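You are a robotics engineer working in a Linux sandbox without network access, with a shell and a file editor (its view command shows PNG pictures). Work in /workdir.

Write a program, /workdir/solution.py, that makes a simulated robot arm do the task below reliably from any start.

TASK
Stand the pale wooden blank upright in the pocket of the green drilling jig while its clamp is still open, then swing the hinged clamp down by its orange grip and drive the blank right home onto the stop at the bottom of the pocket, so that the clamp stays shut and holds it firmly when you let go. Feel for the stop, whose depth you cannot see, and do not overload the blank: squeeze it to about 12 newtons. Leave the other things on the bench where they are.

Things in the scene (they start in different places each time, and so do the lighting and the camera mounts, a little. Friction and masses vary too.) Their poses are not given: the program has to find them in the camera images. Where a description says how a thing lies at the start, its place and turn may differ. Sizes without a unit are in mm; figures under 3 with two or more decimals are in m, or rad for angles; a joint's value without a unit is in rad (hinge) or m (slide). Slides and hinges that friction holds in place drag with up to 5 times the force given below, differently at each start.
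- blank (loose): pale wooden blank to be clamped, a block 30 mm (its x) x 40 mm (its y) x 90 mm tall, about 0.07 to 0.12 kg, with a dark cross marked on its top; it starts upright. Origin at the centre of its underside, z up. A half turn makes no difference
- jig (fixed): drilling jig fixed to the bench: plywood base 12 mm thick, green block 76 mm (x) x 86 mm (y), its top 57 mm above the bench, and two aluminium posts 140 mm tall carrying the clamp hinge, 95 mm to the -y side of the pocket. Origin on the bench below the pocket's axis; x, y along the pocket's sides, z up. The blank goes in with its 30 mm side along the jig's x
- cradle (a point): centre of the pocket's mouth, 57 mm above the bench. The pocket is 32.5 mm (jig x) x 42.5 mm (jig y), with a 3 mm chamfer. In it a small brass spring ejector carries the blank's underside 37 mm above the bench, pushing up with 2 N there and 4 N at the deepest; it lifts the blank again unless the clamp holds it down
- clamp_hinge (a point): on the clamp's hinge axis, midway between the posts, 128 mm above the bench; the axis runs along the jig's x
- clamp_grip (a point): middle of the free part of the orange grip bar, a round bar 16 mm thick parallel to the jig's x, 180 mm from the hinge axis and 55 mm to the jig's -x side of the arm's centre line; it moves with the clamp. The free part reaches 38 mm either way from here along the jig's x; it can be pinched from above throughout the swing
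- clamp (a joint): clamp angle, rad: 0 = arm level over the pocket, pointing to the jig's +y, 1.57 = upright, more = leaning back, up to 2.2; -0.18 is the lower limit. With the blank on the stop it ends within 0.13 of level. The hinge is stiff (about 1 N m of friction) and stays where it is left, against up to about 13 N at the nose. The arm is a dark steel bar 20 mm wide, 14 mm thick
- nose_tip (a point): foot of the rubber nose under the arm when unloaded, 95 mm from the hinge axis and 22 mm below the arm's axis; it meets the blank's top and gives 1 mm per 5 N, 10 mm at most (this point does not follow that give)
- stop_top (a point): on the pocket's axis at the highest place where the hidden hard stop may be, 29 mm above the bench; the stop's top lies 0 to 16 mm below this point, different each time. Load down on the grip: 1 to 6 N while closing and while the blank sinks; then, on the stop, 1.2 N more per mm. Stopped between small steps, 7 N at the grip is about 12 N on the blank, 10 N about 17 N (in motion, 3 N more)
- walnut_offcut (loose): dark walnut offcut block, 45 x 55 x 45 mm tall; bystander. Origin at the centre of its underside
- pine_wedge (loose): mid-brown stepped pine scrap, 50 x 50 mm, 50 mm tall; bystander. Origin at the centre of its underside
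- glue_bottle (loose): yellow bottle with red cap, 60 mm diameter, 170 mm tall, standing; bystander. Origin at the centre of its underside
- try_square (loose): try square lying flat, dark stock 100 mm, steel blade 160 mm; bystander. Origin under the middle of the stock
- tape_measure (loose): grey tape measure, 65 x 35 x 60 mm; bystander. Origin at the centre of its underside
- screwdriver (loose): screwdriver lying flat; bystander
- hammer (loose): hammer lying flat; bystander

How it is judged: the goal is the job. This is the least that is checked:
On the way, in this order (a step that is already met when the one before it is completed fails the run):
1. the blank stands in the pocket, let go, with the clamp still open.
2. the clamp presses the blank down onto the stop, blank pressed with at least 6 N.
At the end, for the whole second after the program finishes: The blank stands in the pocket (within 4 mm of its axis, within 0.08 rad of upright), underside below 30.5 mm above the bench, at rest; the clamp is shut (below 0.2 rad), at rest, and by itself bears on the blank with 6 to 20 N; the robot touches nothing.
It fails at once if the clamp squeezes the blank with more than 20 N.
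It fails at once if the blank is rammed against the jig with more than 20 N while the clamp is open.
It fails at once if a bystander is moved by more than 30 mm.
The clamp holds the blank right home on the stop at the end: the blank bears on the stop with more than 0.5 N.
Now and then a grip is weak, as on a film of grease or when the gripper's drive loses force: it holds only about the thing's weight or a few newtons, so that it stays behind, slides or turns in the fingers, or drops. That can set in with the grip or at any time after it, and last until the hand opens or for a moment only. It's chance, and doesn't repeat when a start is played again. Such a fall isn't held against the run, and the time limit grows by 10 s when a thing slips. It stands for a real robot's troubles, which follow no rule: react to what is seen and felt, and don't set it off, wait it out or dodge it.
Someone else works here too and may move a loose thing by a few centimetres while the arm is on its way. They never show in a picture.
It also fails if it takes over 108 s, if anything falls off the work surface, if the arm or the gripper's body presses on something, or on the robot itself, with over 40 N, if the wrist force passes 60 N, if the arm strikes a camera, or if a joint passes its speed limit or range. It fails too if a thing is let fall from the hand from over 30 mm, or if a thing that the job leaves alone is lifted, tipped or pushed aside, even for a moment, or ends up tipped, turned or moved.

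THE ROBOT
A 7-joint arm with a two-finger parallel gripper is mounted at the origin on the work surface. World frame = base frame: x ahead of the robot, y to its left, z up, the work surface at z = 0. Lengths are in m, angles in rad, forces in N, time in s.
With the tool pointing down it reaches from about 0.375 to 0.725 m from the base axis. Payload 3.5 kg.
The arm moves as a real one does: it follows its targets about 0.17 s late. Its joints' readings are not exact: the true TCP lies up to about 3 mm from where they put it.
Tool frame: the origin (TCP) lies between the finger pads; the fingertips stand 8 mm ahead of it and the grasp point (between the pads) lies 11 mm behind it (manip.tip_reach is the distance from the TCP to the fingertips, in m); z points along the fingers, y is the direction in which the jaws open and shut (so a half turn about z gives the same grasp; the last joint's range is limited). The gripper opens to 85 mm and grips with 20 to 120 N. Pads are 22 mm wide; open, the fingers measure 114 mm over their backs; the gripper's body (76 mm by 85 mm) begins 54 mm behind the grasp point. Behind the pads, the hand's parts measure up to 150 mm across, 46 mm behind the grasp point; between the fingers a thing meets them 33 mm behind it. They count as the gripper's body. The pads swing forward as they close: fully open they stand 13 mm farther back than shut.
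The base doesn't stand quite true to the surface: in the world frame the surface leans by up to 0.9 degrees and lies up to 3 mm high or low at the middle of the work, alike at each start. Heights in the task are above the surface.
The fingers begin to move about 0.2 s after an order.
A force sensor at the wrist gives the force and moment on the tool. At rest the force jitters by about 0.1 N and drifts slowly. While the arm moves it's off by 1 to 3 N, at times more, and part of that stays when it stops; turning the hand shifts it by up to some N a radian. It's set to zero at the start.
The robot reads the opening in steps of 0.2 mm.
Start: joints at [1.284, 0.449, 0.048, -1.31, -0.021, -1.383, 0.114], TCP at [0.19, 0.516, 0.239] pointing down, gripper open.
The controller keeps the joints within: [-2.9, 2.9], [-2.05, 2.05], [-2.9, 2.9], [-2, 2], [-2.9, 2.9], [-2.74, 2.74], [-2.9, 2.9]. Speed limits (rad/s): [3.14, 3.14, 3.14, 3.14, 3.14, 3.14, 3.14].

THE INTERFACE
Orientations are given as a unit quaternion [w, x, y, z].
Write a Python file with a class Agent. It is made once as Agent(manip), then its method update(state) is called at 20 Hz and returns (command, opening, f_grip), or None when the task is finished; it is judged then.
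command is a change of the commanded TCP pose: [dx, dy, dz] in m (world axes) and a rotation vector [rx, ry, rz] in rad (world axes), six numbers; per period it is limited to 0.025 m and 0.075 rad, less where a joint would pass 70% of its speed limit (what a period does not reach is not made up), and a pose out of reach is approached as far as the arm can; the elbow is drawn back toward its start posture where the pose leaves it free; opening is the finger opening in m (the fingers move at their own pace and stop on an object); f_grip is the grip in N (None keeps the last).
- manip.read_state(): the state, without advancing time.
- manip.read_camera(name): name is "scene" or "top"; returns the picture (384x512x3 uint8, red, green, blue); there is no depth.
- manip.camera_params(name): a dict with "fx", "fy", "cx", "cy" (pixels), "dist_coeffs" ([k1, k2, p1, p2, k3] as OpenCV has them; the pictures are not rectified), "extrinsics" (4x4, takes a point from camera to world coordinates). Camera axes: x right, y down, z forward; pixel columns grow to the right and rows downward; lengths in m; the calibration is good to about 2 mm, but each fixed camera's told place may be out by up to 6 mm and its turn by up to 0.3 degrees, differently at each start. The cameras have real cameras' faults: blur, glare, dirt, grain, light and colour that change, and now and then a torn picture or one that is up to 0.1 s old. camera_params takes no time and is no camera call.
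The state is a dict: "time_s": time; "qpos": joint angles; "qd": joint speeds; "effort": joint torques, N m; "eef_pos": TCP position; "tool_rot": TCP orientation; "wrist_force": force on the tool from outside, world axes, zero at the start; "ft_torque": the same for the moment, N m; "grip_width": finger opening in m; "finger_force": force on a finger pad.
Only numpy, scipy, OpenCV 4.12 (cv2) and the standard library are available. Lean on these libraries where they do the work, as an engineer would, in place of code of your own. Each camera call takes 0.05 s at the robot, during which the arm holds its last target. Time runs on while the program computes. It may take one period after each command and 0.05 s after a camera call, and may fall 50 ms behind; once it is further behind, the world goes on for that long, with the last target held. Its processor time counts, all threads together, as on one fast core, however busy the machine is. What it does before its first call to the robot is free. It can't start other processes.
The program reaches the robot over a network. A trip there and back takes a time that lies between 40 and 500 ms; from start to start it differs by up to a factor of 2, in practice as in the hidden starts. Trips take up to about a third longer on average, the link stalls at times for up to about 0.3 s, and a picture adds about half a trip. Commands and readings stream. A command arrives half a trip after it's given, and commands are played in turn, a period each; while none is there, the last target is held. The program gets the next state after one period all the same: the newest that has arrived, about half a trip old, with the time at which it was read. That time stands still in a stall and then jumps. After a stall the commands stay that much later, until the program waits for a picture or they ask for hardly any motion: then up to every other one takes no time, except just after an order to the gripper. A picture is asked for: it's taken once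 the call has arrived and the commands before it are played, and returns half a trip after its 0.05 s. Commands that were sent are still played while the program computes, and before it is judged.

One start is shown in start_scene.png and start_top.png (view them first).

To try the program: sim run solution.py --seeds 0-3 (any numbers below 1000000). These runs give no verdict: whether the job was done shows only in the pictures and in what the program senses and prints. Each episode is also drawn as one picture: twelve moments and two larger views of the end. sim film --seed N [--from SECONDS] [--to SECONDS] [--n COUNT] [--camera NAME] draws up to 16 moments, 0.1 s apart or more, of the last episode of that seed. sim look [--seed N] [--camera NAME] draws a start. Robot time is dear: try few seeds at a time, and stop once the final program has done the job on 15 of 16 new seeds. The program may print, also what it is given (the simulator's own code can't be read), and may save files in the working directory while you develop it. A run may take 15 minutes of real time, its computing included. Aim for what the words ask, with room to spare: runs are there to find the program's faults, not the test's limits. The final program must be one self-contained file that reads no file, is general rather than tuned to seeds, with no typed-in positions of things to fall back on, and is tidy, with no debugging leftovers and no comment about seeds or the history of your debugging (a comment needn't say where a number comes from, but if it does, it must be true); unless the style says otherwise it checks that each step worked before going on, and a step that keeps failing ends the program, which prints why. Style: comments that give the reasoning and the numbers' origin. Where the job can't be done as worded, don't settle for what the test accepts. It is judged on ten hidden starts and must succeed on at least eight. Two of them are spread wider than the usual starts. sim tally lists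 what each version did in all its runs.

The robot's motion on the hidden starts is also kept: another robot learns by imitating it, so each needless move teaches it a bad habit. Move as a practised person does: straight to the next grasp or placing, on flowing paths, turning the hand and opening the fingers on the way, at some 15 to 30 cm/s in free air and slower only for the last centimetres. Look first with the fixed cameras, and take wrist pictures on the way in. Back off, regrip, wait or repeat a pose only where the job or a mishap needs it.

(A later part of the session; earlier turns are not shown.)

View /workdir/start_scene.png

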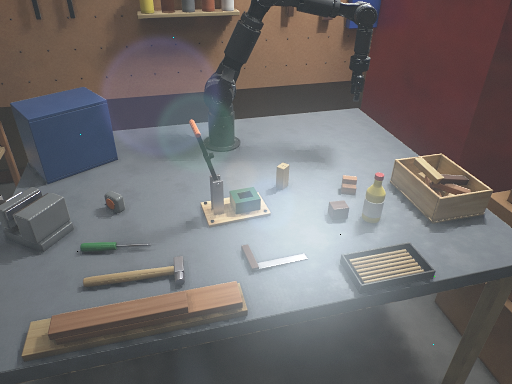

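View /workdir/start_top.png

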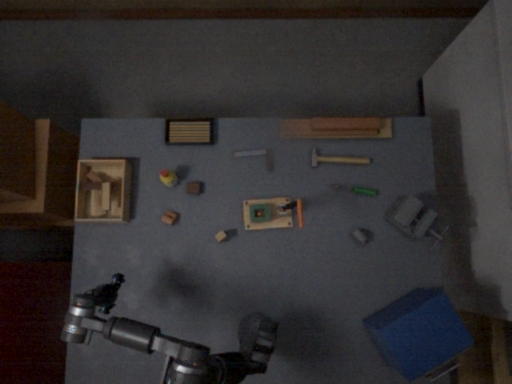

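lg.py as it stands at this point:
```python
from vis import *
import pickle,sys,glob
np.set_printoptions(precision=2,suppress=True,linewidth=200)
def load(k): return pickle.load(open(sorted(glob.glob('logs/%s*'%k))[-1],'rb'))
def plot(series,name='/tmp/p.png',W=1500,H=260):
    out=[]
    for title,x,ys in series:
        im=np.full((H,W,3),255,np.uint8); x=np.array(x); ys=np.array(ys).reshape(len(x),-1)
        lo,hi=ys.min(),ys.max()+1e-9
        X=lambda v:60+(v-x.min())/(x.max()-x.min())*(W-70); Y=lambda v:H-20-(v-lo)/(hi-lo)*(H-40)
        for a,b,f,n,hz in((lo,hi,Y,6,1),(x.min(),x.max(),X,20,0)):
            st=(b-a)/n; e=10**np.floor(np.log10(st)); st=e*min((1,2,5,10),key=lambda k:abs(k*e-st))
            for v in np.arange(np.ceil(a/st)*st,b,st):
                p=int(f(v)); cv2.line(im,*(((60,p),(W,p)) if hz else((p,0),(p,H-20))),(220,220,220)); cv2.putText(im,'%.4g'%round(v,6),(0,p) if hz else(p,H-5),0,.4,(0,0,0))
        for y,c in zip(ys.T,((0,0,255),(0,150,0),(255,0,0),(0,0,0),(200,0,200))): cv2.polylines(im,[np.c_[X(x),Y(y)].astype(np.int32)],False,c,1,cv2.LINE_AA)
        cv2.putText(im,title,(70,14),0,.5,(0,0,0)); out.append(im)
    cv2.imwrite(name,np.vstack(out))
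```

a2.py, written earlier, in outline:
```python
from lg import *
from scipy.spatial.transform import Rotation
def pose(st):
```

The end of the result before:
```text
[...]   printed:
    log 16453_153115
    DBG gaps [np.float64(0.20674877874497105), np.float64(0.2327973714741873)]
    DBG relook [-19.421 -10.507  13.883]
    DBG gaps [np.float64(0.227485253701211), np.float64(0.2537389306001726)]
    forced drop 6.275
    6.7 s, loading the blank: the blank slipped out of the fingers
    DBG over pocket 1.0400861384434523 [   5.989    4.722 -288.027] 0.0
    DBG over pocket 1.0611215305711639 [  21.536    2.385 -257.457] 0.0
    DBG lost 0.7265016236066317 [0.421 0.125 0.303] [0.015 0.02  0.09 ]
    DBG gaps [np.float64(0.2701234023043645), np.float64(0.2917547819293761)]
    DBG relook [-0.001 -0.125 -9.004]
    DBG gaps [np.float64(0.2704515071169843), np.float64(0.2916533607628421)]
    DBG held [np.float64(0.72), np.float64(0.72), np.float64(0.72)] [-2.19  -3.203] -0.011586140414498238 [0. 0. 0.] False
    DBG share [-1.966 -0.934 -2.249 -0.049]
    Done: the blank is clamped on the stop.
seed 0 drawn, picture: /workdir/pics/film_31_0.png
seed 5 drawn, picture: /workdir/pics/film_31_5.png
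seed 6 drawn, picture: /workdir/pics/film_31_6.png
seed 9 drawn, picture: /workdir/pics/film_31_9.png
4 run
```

```bash
cd /workdir; cat > a9.py <<'E'
from lg import *
from a2 import show
R=[]
for k,p,sh in((16449,[0.495,0.036,0.612],LYING[0]),(16451,[0.427,0.108,0.566],LYING[0])):
    d=load(k); r=[]
    for i,c in enumerate(('scene','top')):
        S=Camera(c,d['cam'][c]); S.shift=d['shift'][i]
        r.append(show(S,d['pics'][-2+i][1],place(corners(sh),p),[p[0],p[1],0],w=40,k=7))
    R.append(np.hstack(r))
cv2.imwrite('/tmp/a.png',np.vstack(R))
E
python3 a9.py
```

View /tmp/a.png

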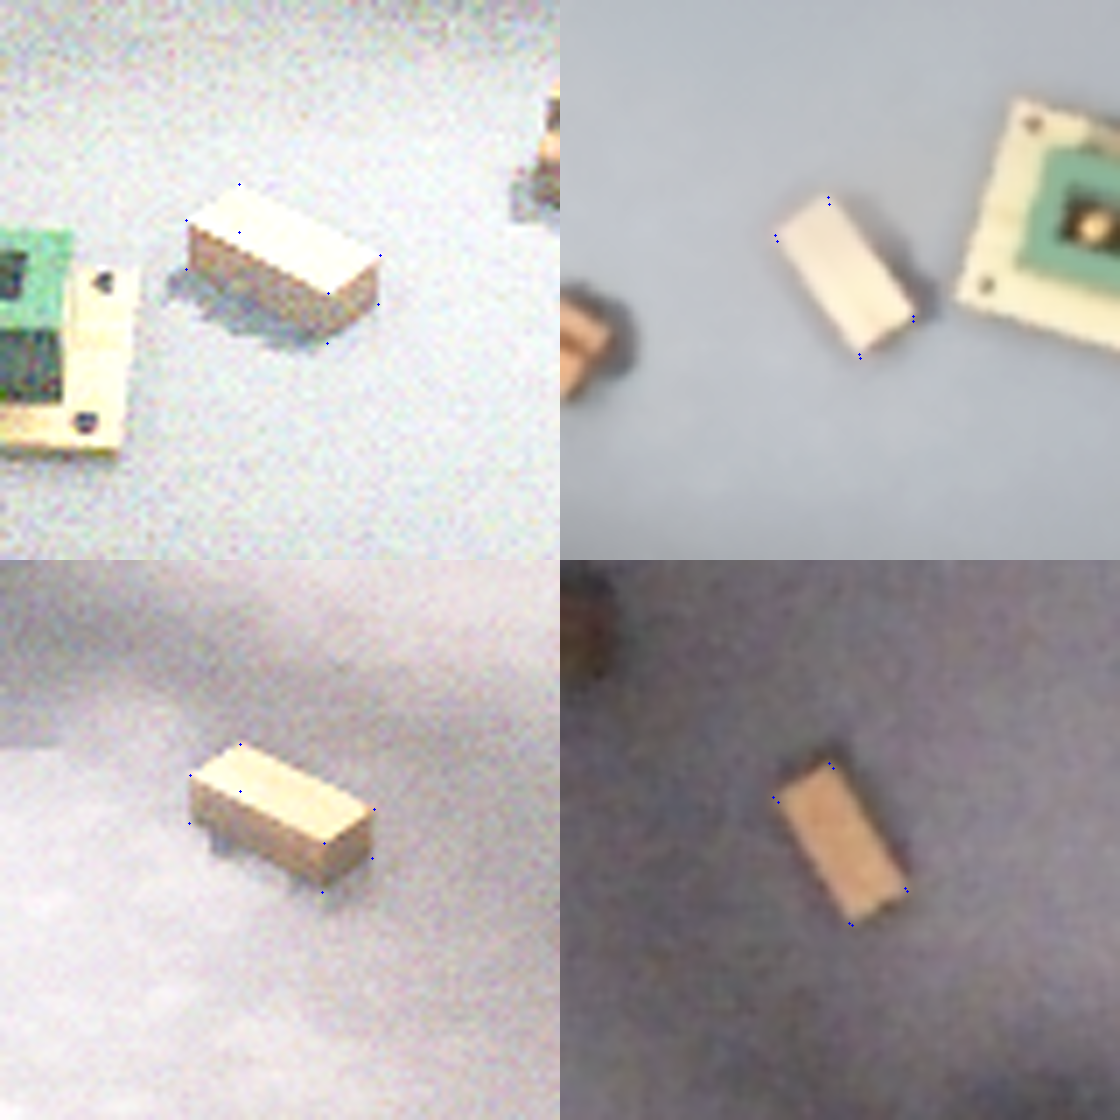

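```bash
cd /workdir; python3 - <<'E'
from lg import *
from scipy.spatial.transform import Rotation as R
S=[l['st'] for f in glob.glob('logs/*') for l in pickle.load(open(f,'rb'))['log'][::10]]+[s for s,p in pickle.load(open('data/probe3641.pk','rb'))[::5]]
q=np.array([s['qpos'] for s in S]); p=np.array([s['eef_pos'] for s in S])
print(q.min(0),q.max(0))
def D(x): return np.hypot(np.hypot(p[:,0],p[:,1]),p[:,2]+x[0])
r=optimize.least_squares(lambda x:D(x)-np.sqrt(x[1]+x[2]*np.cos(q[:,3]-x[3])),[.05,.3,.3,0]); x=r.x
print(x*1e3,np.std(r.fun),np.sqrt(x[1]+x[2]*np.cos(np.array([-2,-1.9,-.6,-.3])-x[3]))*1e3)
E
```

```text
[-0.45  0.05 -0.56 -1.99 -0.19 -1.81 -2.09] [ 1.28  0.92  0.28 -0.59  0.34 -0.65  0.51]
[  61.12  238.71  348.42 -213.93] 0.0071018361907581205 [405.32 445.69 749.32 765.4 ]
```

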